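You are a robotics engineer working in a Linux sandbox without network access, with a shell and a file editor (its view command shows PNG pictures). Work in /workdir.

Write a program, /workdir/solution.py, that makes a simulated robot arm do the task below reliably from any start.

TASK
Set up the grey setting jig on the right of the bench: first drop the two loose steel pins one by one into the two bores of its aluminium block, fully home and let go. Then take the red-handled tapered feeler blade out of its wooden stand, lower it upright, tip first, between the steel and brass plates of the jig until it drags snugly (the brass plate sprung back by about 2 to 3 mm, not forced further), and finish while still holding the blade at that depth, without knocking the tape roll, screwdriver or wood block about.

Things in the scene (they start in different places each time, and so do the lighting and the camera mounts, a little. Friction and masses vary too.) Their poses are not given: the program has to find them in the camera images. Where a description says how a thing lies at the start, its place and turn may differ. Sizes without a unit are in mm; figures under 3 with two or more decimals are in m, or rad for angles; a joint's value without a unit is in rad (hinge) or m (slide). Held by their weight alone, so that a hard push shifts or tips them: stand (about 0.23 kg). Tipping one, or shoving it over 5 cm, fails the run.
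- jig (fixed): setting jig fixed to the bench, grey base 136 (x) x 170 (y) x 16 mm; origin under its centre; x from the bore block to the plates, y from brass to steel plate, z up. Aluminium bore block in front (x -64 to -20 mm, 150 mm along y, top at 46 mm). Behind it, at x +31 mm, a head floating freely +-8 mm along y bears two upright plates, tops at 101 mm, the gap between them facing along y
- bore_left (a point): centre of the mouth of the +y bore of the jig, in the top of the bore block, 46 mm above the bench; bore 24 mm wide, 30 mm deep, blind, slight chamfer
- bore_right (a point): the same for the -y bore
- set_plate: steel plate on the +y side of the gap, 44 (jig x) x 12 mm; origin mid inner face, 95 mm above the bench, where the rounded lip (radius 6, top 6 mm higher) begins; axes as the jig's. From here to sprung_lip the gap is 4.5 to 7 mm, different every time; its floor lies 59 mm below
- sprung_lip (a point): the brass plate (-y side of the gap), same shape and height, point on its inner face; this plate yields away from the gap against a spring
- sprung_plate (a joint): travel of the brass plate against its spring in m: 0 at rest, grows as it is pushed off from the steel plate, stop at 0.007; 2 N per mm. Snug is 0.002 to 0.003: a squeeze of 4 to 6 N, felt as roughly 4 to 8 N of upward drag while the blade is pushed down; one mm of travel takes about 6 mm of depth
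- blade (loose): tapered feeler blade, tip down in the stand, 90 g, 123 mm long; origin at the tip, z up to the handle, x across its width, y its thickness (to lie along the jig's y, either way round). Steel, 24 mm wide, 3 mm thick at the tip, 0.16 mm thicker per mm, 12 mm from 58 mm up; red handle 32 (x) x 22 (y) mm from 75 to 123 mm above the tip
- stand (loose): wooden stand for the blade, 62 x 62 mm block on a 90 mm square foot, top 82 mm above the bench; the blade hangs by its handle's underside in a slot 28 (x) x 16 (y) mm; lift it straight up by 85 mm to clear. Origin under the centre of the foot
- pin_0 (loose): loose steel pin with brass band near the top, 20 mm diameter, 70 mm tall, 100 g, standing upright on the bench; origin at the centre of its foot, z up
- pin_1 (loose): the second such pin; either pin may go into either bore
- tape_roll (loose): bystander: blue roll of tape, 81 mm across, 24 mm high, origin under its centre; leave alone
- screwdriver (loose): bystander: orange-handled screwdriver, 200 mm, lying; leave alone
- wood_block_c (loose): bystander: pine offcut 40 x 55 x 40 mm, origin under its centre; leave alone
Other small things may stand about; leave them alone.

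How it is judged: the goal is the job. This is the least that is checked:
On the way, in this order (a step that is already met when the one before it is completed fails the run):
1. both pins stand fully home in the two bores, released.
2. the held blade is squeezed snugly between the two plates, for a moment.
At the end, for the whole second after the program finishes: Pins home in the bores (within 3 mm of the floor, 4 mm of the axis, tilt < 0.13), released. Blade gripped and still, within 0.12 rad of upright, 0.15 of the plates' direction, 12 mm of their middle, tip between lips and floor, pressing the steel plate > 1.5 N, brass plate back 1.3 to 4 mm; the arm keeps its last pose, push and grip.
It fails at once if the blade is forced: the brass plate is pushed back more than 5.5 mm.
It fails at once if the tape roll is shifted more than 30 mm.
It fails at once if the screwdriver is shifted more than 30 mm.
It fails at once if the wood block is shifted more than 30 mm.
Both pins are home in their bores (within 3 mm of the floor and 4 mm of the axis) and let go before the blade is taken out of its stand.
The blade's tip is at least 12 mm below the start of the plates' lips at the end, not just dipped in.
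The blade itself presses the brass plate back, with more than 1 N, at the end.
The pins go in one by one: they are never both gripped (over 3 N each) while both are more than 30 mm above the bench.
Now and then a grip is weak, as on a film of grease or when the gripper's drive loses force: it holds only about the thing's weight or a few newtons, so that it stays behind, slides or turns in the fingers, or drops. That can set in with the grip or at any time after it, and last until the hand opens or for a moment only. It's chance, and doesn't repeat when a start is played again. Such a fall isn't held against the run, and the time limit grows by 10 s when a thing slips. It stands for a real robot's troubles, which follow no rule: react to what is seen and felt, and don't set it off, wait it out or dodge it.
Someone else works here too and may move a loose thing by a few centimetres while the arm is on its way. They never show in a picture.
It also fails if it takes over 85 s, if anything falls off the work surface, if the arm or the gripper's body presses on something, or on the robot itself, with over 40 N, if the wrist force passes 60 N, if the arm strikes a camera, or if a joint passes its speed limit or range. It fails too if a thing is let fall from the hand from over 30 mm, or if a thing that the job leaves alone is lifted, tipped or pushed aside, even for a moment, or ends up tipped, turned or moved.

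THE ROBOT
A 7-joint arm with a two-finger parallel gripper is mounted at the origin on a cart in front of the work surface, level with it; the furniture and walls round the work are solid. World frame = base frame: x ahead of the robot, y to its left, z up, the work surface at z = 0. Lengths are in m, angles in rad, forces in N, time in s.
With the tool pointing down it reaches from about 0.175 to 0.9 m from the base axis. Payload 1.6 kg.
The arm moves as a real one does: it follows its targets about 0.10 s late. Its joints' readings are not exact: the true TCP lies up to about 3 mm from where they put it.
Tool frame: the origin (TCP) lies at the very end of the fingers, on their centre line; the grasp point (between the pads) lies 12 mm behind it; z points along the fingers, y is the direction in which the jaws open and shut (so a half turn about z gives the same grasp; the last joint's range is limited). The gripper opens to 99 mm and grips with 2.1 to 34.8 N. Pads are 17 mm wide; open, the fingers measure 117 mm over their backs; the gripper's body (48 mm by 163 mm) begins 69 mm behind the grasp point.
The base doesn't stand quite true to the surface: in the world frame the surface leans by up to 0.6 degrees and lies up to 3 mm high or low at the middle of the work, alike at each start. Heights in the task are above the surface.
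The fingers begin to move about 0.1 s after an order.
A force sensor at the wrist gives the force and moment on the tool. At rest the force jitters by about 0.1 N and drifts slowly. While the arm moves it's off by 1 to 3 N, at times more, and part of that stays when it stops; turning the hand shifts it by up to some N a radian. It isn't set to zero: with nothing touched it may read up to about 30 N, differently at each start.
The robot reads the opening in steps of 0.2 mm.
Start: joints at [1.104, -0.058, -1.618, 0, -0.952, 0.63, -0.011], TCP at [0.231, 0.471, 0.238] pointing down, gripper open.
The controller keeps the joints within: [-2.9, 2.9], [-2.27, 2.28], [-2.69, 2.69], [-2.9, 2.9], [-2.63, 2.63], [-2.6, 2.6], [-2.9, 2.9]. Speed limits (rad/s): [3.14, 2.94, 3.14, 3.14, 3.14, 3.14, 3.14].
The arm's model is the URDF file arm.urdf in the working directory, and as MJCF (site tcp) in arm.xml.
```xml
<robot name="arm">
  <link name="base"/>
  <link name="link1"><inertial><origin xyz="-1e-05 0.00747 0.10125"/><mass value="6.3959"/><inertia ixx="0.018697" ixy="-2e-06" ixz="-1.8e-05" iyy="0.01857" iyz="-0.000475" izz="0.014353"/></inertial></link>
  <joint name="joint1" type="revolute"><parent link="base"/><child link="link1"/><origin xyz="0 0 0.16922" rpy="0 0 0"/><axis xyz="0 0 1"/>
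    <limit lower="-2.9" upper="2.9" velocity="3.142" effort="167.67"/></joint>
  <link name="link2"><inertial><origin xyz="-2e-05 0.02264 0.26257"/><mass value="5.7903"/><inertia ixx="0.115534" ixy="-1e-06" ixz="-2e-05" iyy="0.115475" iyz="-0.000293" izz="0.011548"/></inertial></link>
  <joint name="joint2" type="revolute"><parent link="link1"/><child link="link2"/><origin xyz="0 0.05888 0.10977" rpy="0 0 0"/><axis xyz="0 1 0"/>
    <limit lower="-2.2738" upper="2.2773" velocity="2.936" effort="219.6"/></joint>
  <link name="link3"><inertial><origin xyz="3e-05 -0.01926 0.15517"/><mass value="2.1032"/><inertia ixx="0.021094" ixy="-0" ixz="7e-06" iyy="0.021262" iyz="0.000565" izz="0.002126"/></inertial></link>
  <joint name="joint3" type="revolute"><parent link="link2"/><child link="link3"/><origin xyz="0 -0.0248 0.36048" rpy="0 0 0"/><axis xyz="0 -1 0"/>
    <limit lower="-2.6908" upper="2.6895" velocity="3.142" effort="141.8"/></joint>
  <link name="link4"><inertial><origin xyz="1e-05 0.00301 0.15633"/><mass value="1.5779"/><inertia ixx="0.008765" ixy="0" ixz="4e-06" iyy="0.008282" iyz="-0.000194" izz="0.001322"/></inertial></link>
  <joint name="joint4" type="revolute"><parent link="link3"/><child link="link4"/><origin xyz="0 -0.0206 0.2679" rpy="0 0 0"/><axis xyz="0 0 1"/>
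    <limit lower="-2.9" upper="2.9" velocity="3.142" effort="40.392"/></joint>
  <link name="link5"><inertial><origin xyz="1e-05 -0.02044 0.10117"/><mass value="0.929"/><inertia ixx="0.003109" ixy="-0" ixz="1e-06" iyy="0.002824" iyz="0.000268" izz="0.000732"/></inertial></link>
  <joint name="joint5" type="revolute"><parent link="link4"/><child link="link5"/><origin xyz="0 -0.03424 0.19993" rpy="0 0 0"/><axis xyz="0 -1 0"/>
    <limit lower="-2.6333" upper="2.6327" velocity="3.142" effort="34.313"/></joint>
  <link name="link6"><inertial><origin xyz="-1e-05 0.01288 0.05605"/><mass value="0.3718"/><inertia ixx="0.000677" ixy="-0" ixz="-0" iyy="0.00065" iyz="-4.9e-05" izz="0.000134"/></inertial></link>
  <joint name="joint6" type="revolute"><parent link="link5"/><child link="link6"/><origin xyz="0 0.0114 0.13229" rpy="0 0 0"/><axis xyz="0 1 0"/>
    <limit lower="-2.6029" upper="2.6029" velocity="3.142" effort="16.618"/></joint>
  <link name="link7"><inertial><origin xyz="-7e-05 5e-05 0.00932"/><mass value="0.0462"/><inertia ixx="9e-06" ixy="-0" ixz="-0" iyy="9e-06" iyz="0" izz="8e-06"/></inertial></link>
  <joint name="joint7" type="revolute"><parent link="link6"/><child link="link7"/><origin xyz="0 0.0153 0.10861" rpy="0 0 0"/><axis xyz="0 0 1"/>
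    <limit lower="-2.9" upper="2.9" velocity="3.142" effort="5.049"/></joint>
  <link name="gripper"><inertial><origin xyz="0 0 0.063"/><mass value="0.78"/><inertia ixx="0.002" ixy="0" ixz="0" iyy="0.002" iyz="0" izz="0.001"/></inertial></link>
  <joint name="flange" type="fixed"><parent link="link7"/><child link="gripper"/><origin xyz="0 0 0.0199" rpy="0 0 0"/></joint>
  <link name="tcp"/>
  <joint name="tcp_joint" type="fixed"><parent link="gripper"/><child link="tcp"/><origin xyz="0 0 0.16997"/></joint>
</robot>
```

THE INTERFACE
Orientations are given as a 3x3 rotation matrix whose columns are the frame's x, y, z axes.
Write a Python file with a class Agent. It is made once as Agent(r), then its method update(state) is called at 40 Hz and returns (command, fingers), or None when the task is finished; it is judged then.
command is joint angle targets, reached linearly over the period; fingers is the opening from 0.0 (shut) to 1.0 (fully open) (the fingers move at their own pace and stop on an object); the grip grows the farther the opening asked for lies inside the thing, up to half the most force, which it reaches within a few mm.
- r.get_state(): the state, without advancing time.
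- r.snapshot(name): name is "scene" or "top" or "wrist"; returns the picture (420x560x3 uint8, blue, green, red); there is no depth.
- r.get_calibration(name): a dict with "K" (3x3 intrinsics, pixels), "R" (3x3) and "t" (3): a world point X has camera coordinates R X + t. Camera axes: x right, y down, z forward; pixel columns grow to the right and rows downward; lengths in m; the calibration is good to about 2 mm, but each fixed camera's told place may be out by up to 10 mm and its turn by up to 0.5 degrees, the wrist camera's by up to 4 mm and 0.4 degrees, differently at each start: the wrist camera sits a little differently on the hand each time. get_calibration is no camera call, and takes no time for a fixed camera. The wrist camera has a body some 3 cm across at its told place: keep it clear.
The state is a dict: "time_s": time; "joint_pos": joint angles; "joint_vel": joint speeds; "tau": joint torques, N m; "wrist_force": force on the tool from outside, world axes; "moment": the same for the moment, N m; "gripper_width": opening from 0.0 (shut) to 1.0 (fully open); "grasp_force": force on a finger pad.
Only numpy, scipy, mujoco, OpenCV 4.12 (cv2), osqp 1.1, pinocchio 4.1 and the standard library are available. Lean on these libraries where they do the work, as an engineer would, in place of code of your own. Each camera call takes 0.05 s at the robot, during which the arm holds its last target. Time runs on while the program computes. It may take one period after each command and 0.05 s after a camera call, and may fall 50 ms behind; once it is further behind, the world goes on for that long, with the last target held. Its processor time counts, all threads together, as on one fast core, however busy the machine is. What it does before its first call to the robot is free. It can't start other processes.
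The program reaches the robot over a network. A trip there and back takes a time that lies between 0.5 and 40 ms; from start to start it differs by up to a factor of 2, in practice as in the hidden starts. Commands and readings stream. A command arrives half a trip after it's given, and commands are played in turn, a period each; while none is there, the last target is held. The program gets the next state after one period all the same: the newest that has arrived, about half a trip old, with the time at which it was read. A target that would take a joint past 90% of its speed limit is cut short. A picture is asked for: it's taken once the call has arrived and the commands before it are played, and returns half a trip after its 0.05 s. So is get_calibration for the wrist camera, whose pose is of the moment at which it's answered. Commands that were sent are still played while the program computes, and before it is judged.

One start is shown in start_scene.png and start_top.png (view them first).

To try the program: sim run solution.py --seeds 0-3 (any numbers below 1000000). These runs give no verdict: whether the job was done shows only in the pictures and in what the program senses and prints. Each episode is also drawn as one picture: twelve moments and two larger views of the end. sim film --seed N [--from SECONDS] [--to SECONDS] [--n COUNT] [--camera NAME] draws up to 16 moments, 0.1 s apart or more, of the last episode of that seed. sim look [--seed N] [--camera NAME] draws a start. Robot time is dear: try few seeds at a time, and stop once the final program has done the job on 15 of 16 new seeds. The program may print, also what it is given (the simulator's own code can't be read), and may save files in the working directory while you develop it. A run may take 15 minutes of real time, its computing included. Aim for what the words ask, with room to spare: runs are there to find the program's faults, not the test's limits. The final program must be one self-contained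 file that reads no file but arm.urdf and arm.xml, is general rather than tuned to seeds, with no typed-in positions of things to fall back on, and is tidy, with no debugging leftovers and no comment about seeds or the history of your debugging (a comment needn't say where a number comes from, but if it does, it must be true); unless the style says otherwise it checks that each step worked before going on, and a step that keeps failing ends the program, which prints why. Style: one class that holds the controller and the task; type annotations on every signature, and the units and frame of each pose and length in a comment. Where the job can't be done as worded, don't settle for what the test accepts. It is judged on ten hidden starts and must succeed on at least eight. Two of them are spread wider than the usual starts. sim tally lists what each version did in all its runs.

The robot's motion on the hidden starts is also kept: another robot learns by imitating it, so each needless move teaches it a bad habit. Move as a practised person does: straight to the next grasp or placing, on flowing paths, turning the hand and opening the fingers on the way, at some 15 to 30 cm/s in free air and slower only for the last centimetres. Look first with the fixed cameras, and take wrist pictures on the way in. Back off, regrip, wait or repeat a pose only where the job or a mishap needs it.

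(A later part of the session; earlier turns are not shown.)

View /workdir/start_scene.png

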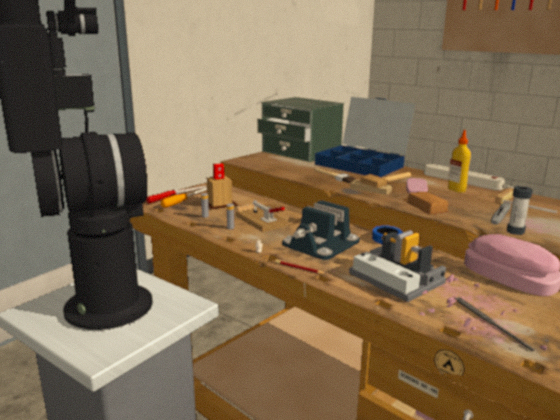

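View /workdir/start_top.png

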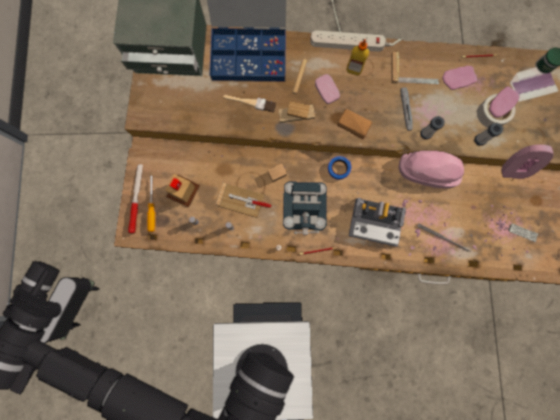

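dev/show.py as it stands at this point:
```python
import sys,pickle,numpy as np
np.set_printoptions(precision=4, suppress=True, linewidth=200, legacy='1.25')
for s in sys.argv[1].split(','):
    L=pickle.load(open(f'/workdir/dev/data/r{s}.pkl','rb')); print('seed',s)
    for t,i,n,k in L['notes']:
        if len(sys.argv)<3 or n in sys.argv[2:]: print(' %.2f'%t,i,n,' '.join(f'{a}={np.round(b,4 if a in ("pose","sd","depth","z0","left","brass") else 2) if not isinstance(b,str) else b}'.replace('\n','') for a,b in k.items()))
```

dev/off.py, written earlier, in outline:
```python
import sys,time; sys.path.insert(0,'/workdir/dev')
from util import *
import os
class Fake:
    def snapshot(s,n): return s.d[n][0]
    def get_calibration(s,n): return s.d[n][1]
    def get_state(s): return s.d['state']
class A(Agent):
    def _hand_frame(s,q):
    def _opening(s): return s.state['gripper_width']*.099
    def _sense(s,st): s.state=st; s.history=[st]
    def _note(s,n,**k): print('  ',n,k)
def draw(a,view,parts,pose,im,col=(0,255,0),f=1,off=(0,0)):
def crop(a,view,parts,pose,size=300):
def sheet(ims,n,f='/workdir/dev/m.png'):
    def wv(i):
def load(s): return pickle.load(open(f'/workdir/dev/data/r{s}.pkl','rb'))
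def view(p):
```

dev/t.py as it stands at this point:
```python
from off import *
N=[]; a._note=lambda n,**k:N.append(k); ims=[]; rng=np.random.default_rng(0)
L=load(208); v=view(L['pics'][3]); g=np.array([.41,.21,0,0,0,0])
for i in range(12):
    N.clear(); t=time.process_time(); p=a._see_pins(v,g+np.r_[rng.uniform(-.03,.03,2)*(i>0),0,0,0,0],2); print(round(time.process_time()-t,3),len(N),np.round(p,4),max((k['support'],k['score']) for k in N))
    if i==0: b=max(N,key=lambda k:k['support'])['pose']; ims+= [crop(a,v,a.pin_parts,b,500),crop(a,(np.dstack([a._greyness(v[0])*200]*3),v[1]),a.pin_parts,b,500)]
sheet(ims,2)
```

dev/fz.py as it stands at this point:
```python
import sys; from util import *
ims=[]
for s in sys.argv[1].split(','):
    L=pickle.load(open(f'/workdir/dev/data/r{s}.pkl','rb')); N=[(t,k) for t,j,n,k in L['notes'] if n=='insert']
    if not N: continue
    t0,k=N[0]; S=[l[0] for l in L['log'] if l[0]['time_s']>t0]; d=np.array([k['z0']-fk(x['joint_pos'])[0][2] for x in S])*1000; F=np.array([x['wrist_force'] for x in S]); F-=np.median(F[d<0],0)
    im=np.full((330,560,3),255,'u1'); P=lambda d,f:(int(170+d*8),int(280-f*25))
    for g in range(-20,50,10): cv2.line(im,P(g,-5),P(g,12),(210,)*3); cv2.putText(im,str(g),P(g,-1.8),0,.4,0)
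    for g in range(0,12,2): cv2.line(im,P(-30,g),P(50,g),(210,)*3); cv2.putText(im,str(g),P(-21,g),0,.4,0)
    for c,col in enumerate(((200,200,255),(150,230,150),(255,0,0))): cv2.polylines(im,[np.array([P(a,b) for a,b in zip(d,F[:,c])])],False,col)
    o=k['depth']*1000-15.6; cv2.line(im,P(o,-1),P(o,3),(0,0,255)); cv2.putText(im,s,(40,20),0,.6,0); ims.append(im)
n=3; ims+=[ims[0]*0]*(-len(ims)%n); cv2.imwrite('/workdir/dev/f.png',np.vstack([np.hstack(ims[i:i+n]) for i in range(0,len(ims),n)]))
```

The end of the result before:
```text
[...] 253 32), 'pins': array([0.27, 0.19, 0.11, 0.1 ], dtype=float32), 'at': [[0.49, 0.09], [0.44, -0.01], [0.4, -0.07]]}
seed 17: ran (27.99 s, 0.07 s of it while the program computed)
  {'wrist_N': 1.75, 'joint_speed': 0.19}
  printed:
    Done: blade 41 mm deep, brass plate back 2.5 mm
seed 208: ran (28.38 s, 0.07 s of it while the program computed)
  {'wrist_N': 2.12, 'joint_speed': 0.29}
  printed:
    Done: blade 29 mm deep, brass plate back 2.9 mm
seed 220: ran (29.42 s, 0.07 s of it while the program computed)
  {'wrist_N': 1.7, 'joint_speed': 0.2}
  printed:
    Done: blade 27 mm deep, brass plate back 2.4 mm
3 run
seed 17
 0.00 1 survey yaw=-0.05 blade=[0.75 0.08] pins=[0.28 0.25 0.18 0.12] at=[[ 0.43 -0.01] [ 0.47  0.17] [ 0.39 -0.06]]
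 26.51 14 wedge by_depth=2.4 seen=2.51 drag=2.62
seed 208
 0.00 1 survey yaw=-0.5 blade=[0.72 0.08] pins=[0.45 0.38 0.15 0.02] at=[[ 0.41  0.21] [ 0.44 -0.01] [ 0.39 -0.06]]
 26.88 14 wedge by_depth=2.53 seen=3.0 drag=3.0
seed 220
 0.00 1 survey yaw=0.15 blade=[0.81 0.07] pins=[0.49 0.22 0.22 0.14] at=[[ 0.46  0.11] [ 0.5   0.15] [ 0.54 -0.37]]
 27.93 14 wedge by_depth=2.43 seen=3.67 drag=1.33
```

```bash
cd /workdir/dev; python3 show.py 17,208,220 plates wedge | cut -c1-150; cat > t.py <<'EOF'
from off import *
ims=[]
for s in (220,208):
    L=load(s)
    for t,j,n,k in L['notes']:
        if n=='plates':
            p=L['pics'][j]; v=view(p); J=(note(L,j,'jig') or [dict(pose=p['jig'])])[0]['pose']; f=k['faces']/1000
            ims.append(crop(a,v,[a.plate+(0,f[0]+.006,0),a.plate+(0,f[1]-.006,0)],J,450))
sheet(ims,4)
EOF
cd ..; python3 dev/t.py; cd dev; python3 fz.py 17,208,220
```

View /workdir/dev/m.png

View /workdir/dev/f.png

```text
seed 17
 6.86 5 plates sup=[0.58 0.89] faces=[8.35 2.2 ] gap=6.16 brass=[-0.0007 -0.004   0.     -0.0004 -0.     -0.0017]
 14.93 9 plates sup=[0.71 0.68] faces=[8.06 1.63] gap=6.43 brass=[-0.0006 -0.0044  0.     -0.0007 -0.     -0.0001]
 24.09 13 plates sup=[0.45 1.  ] faces=[8.03 1.72] gap=6.31 brass=[-0.0005 -0.0043  0.0001 -0.0004 -0.     -0.0002]
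 26.51 14 plates sup=[0.42 1.  ] faces=[ 8.79 -0.03] gap=8.82 brass=[-0.0008 -0.006   0.0002 -0.0003 -0.     -0.    ]
 26.51 14 wedge by_depth=2.4 seen=2.51 drag=2.62
seed 208
 6.94 5 plates sup=[0.59 0.92] faces=[5.85 1.63] gap=4.22 brass=[-0.0005 -0.0047  0.0002  0.001  -0.     -0.0032]
 15.28 9 plates sup=[0.79 0.66] faces=[5.75 1.41] gap=4.34 brass=[-0.0006 -0.0047 -0.0002 -0.0003 -0.     -0.001 ]
 24.87 13 plates sup=[0.48 1.  ] faces=[5.29 0.92] gap=4.37 brass=[-0.0004 -0.0051  0.0001 -0.0004 -0.     -0.0007]
 26.88 14 plates sup=[0.63 1.  ] faces=[ 6.73 -0.62] gap=7.35 brass=[-0.0002 -0.0067  0.0001 -0.0001 -0.     -0.001 ]
 26.88 14 wedge by_depth=2.53 seen=3.0 drag=3.0
seed 220
 7.17 5 plates sup=[0.62 0.92] faces=[ 2.1  -3.91] gap=6.0 brass=[-0.0007 -0.0098 -0.     -0.0002 -0.      0.0009]
 16.52 9 plates sup=[0.7  0.68] faces=[ 1.63 -4.37] gap=6.0 brass=[-0.0007 -0.0104 -0.0003 -0.0003 -0.     -0.0001]
 25.82 13 plates sup=[0.38 1.  ] faces=[-2.19 -4.52] gap=2.33 brass=[ 0.     -0.0105  0.      0.     -0.     -0.0001]
 27.93 14 plates sup=[0.78 1.  ] faces=[ 0.65 -7.18] gap=7.84 brass=[-0.0001 -0.0131  0.     -0.0005 -0.      0.0003]
 27.93 14 wedge by_depth=2.43 seen=3.67 drag=1.33
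```

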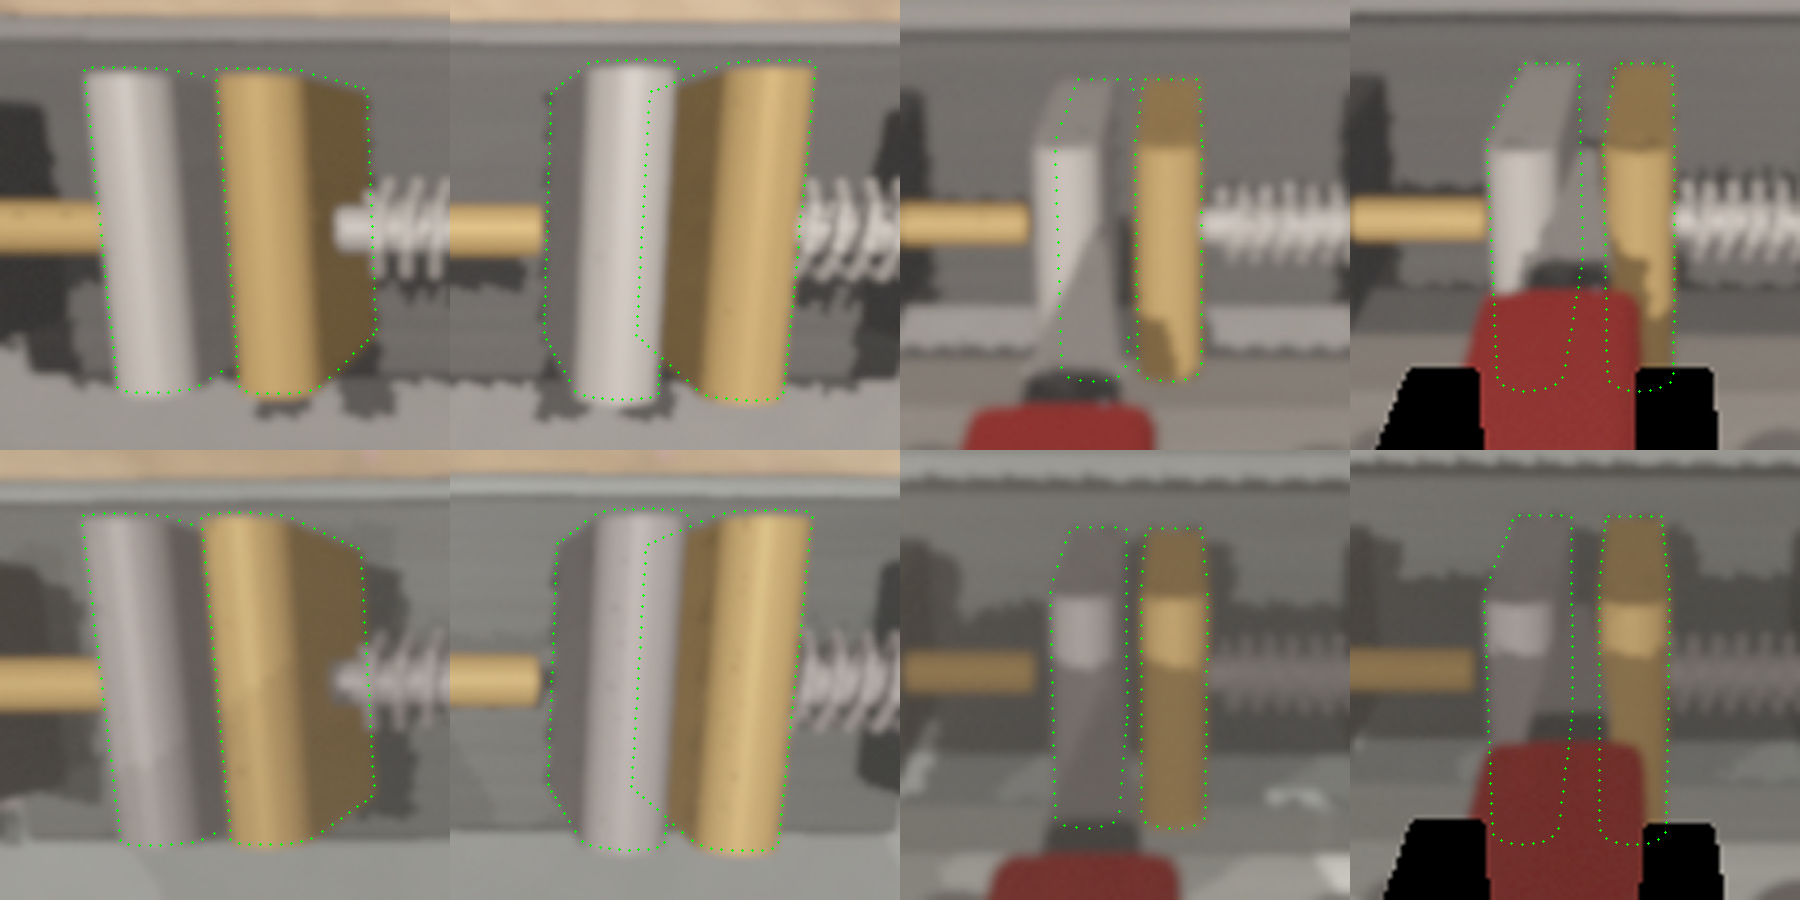

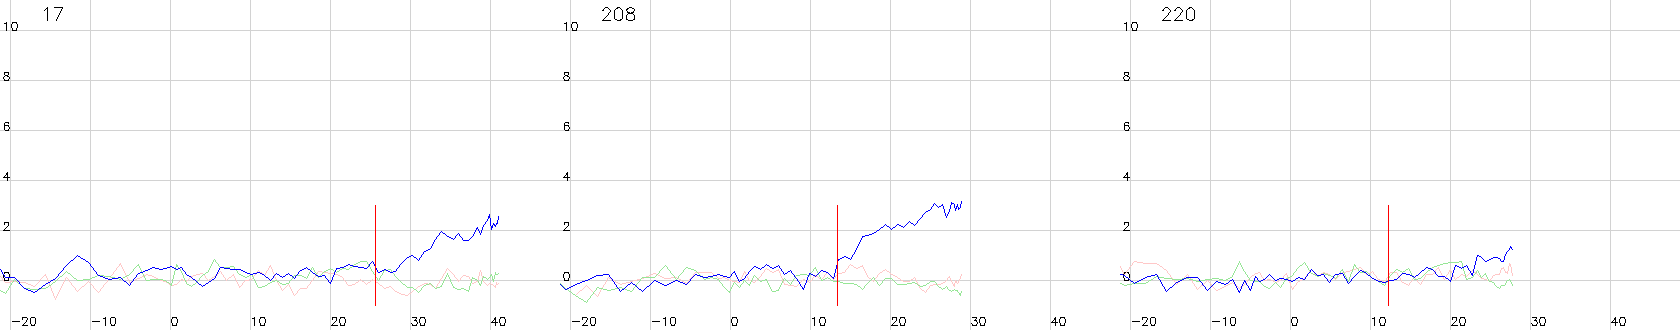

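```bash
cd /workdir; cat > dev/t.py <<'EOF'
from off import *
ims=[]
for s in (220,208,205,13,214):
    L=load(s); N=[x for x in L['notes'] if x[2]=='plates']
    for t,j,n,k in [N[0],N[1],N[2],N[-1]]:
        p=L['pics'][j]; v=view(p); J=(note(L,j,'jig') or [dict(pose=p['jig'])])[0]['pose']
        c=a._project(v[1]@a._frame(J),np.array([[.031,0,.075]]))[0]
        im=cv2.getRectSubPix(p['im'],(240,110),tuple(c)); ims.append(cv2.resize((255*(im/255)**.75).astype('u1'),None,fx=2,fy=2,interpolation=cv2.INTER_CUBIC))
sheet(ims,4)
EOF
python3 dev/t.py
```

View /workdir/dev/m.png

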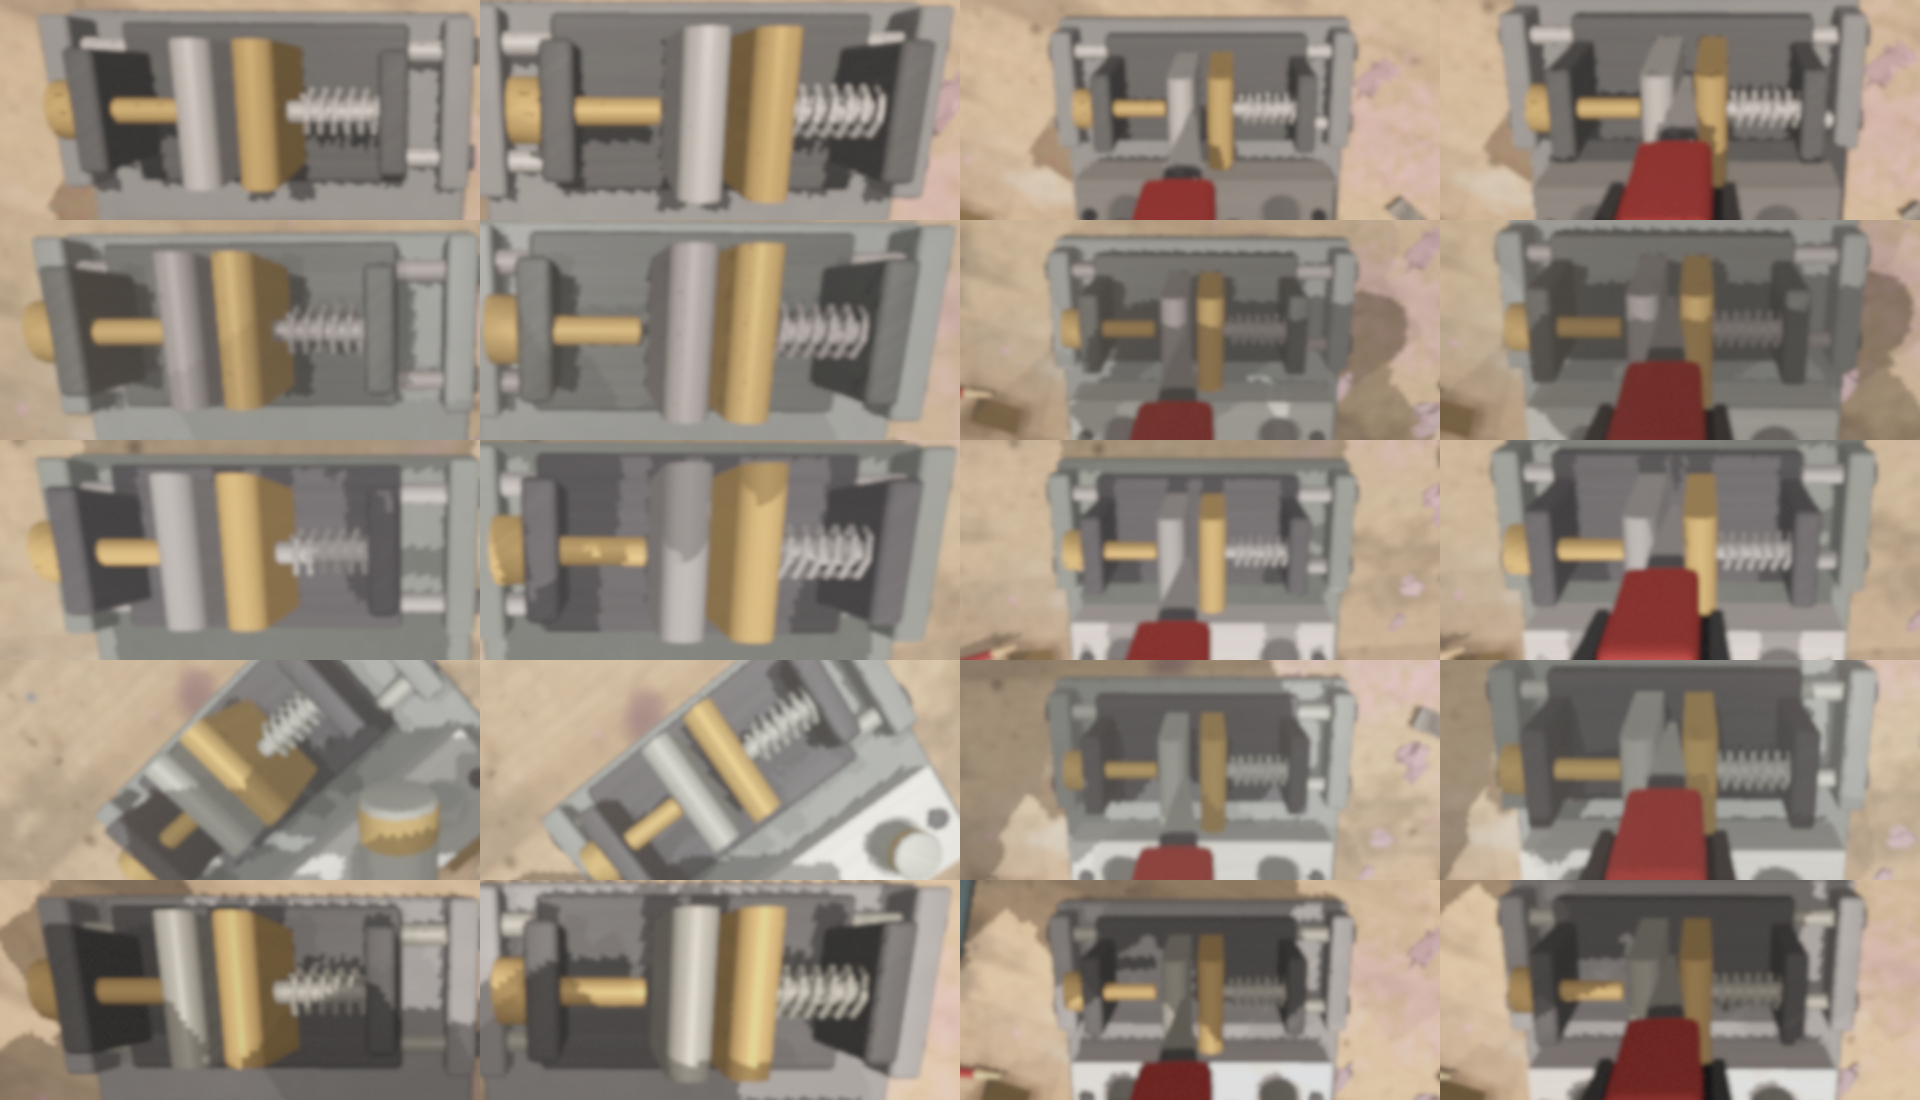

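```bash
cd /workdir; cat > dev/t.py <<'EOF'
from off import *
ims=[]; D=[]
for s in (220,208,205,214,17,5,6,4,7,8,9,10,11):
    L=load(s); N=[x for x in L['notes'] if x[2]=='plates']; R=[]
    for t,j,n,k in N:
        p=L['pics'][j]; v=view(p); J=(note(L,j,'jig') or [dict(pose=p['jig'])])[0]['pose']
        R.append(((v[0],v[1]@a._frame(J)),k))
    D.append((s,R))
def rod(z,r,y0,y1): return a._cylinder(.031,z,r,y0,y1)[:,(0,2,1)]
for z in (.066,.070,.074,.078):
  print('z',z)
  for s,R in D:
    o=[]
    for v,k in R:
        sh=rod(z,.004,.026,.053); b=k['brass']; yellow=np.log((v[0][...,2]+2)/(v[0][...,0]+2))
        poses=a._grid(b,{0:(.006,.001),1:(.007,.0005)}); st=a._search_edges((np.dstack([yellow*200,yellow*0+100,yellow*0+100]),v[1]),[sh],poses)
        def outl(P):
            p,t=a._outline(P,[sh]); m=p[:,1]>.04; return p[m],t[m]
        q,sup=a._fit(v,outl,st,(.003,.004,0,0,0,0),st,(5,3,2,1.5)); d=(np.linalg.inv(a._frame(b))@a._frame(q))[:3,3]*1000
        o.append(f'{d[0]:5.1f} {d[1]:5.2f} {sup:.1f} g{k["gap"]:.2f}')
        if z==.07 and s in(220,208,214): ims.append(crop(a,v,[sh],q,300))
    print(s,' | '.join(o))
sheet(ims,4)
EOF
python3 dev/t.py
```

View /workdir/dev/m.png

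```text
z 0.066
220  -0.1  3.23 0.8 g6.00 |  -0.3  1.10 1.0 g6.00 |  -1.8  2.72 1.0 g2.33 |  -2.2  4.22 0.9 g7.84
208  -0.1  7.39 0.8 g4.22 |  -0.2  1.02 0.9 g4.34 |  -1.7  1.35 1.0 g4.37 |  -1.9  4.58 1.0 g7.35
205  -0.6  3.50 0.6 g6.55 |   0.2  1.21 1.0 g6.80 |  -2.4  1.86 0.7 g6.42 |  -2.8  3.79 0.6 g8.42
214  -0.0  3.07 0.9 g4.62 |  -0.2  0.94 1.0 g4.63 |  -2.4  1.63 1.0 g4.27 |  -2.7  3.30 0.9 g6.25 |  -2.7  3.70 0.9 g6.96
17   0.4  3.54 0.6 g6.16 |  -0.1  1.49 0.9 g6.43 |  -1.9  2.22 0.8 g6.31 |  -2.0  4.70 0.7 g8.82
5   0.4  3.37 0.7 g6.04 |  -0.3  1.42 0.6 g6.48 |  -2.1  1.87 1.0 g6.19 |  -2.2  3.96 0.8 g8.44
6  -0.1  3.49 1.0 g5.49 |  -0.1  1.12 1.0 g5.48 |  -2.0  1.90 1.0 g5.41 |  -2.1  3.85 0.9 g7.36 |  -2.4  4.22 0.8 g7.76
4  -1.9  1.85 1.0 g5.21 |  -2.3  4.37 1.0 g7.58
7  -1.7  1.48 1.0 g5.72 |  -1.9  4.55 0.9 g8.34
8  -1.9  1.69 1.0 g4.84 |  -2.3  4.32 1.0 g7.29
9  -1.7  1.94 0.9 g6.35 |  -2.4  4.57 1.0 g8.93
10  -2.1  1.62 1.0 g4.95 |  -2.3  4.54 1.0 g7.60
11  -2.2  1.39 1.0 g5.86 |  -2.3  3.89 1.0 g8.19
z 0.07
220   0.1  1.29 1.0 g6.00 |  -0.1  0.79 1.0 g6.00 |  -0.7  1.96 1.0 g2.33 |  -0.7  3.19 0.9 g7.84
208   0.0  5.74 0.8 g4.22 |  -0.0  0.67 1.0 g4.34 |  -0.6  0.53 1.0 g4.37 |  -0.5  3.59 1.0 g7.35
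205  -0.5  1.47 0.7 g6.55 |   0.3  0.83 1.0 g6.80 |  -1.1  1.07 0.8 g6.42 |  -1.1  2.80 0.8 g8.42
214  -0.0  1.16 1.0 g4.62 |   0.0  0.66 1.0 g4.63 |  -1.2  0.82 1.0 g4.27 |  -1.2  2.32 0.9 g6.25 |  -1.2  2.71 0.9 g6.96
17   0.2  1.59 0.9 g6.16 |   0.1  1.17 1.0 g6.43 |  -0.7  1.52 0.8 g6.31 |  -1.0  3.68 0.7 g8.82
5   0.1  1.48 0.7 g6.04 |   0.1  1.18 0.9 g6.48 |  -1.0  1.05 1.0 g6.19 |  -0.8  2.94 0.9 g8.44
6   0.1  1.44 1.0 g5.49 |   0.0  0.85 1.0 g5.48 |  -0.6  1.10 0.9 g5.41 |  -0.6  2.88 0.9 g7.36 |  -0.6  3.26 1.0 g7.76
4  -0.7  0.99 1.0 g5.21 |  -0.8  3.31 1.0 g7.58
7  -0.5  0.81 1.0 g5.72 |  -0.4  3.55 0.9 g8.34
8  -0.7  0.91 1.0 g4.84 |  -0.7  3.25 1.0 g7.29
9  -0.6  1.10 1.0 g6.35 |  -0.8  3.51 1.0 g8.93
10  -1.0  0.77 1.0 g4.95 |  -0.8  3.51 1.0 g7.60
11  -1.0  0.59 1.0 g5.86 |  -0.8  2.95 1.0 g8.19
z 0.074
220   0.2  3.00 0.8 g6.00 |   0.1  0.58 1.0 g6.00 |   0.7  1.10 1.0 g2.33 |   0.9  2.15 0.8 g7.84
208   0.1  3.45 0.8 g4.22 |   0.1  0.45 1.0 g4.34 |   0.6 -0.00 1.0 g4.37 |   0.9  2.53 1.0 g7.35
205  -0.2 -0.57 0.7 g6.55 |   0.4  0.51 1.0 g6.80 |  -0.1  0.31 0.8 g6.42 |   0.5  1.68 0.9 g8.42
214   0.1  4.47 0.5 g4.62 |   0.2  0.38 1.0 g4.63 |  -0.1  0.14 1.0 g4.27 |   0.2  1.33 1.0 g6.25 |   0.3  1.67 1.0 g6.96
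17   0.3 -0.37 1.0 g6.16 |   0.1  0.78 1.0 g6.43 |   0.3  0.75 1.0 g6.31 |   1.1  2.56 1.0 g8.82
5   0.2 -0.38 0.7 g6.04 |   0.4  0.90 1.0 g6.48 |   0.2  0.40 1.0 g6.19 |   0.7  2.01 0.9 g8.44
6   0.3 -0.62 1.0 g5.49 |   0.2  0.59 1.0 g5.48 |   0.5  0.50 0.9 g5.41 |   1.1  1.89 1.0 g7.36 |   0.7  2.17 0.9 g7.76
4   0.4  0.20 1.0 g5.21 |   0.7  2.28 0.9 g7.58
7   0.6  0.10 1.0 g5.72 |   1.0  2.40 1.0 g8.34
8   0.4  0.12 1.0 g4.84 |   0.8  2.19 1.0 g7.29
9   0.6  0.39 1.0 g6.35 |   0.8  2.57 1.0 g8.93
10   0.3 -0.03 1.0 g4.95 |   0.7  2.36 1.0 g7.60
11   0.2 -0.06 1.0 g5.86 |   0.9  2.06 1.0 g8.19
z 0.078
220   0.6  1.10 0.8 g6.00 |   0.3  0.29 1.0 g6.00 |   1.9  0.33 1.0 g2.33 |   2.1  1.07 1.0 g7.84
208   0.3  1.93 0.7 g4.22 |   0.3  0.16 1.0 g4.34 |   1.8 -0.65 1.0 g4.37 |   2.4  1.62 1.0 g7.35
205   0.2  6.50 0.2 g6.55 |   0.6  0.15 1.0 g6.80 |   1.1 -0.50 0.9 g6.42 |   2.2  0.55 1.0 g8.42
214   0.1 -2.90 1.0 g4.62 |   0.3  0.10 1.0 g4.63 |   1.1 -0.62 1.0 g4.27 |   1.6  0.27 1.0 g6.25 |   1.7  0.63 1.0 g6.96
17   0.1 -2.38 1.0 g6.16 |   0.3  0.47 1.0 g6.43 |   1.6 -0.04 0.9 g6.31 |   2.4  1.48 1.0 g8.82
5   0.2 -2.29 1.0 g6.04 |   0.5  0.65 1.0 g6.48 |   1.3 -0.29 1.0 g6.19 |   2.1  0.89 0.9 g8.44
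6   0.4 -2.55 1.0 g5.49 |   0.4  0.31 1.0 g5.48 |   1.8 -0.23 0.9 g5.41 |   2.6  0.85 1.0 g7.36 |   2.5  1.09 1.0 g7.76
4   1.6 -0.42 1.0 g5.21 |   2.1  1.35 1.0 g7.58
7   1.8 -0.58 1.0 g5.72 |   2.5  1.39 1.0 g8.34
8   1.6 -0.67 1.0 g4.84 |   2.2  1.17 1.0 g7.29
9   1.8 -0.39 1.0 g6.35 |   2.3  1.49 1.0 g8.93
10   1.3 -0.78 1.0 g4.95 |   2.2  1.39 1.0 g7.60
11   1.4 -0.82 1.0 g5.86 |   2.4  0.98 1.0 g8.19
```

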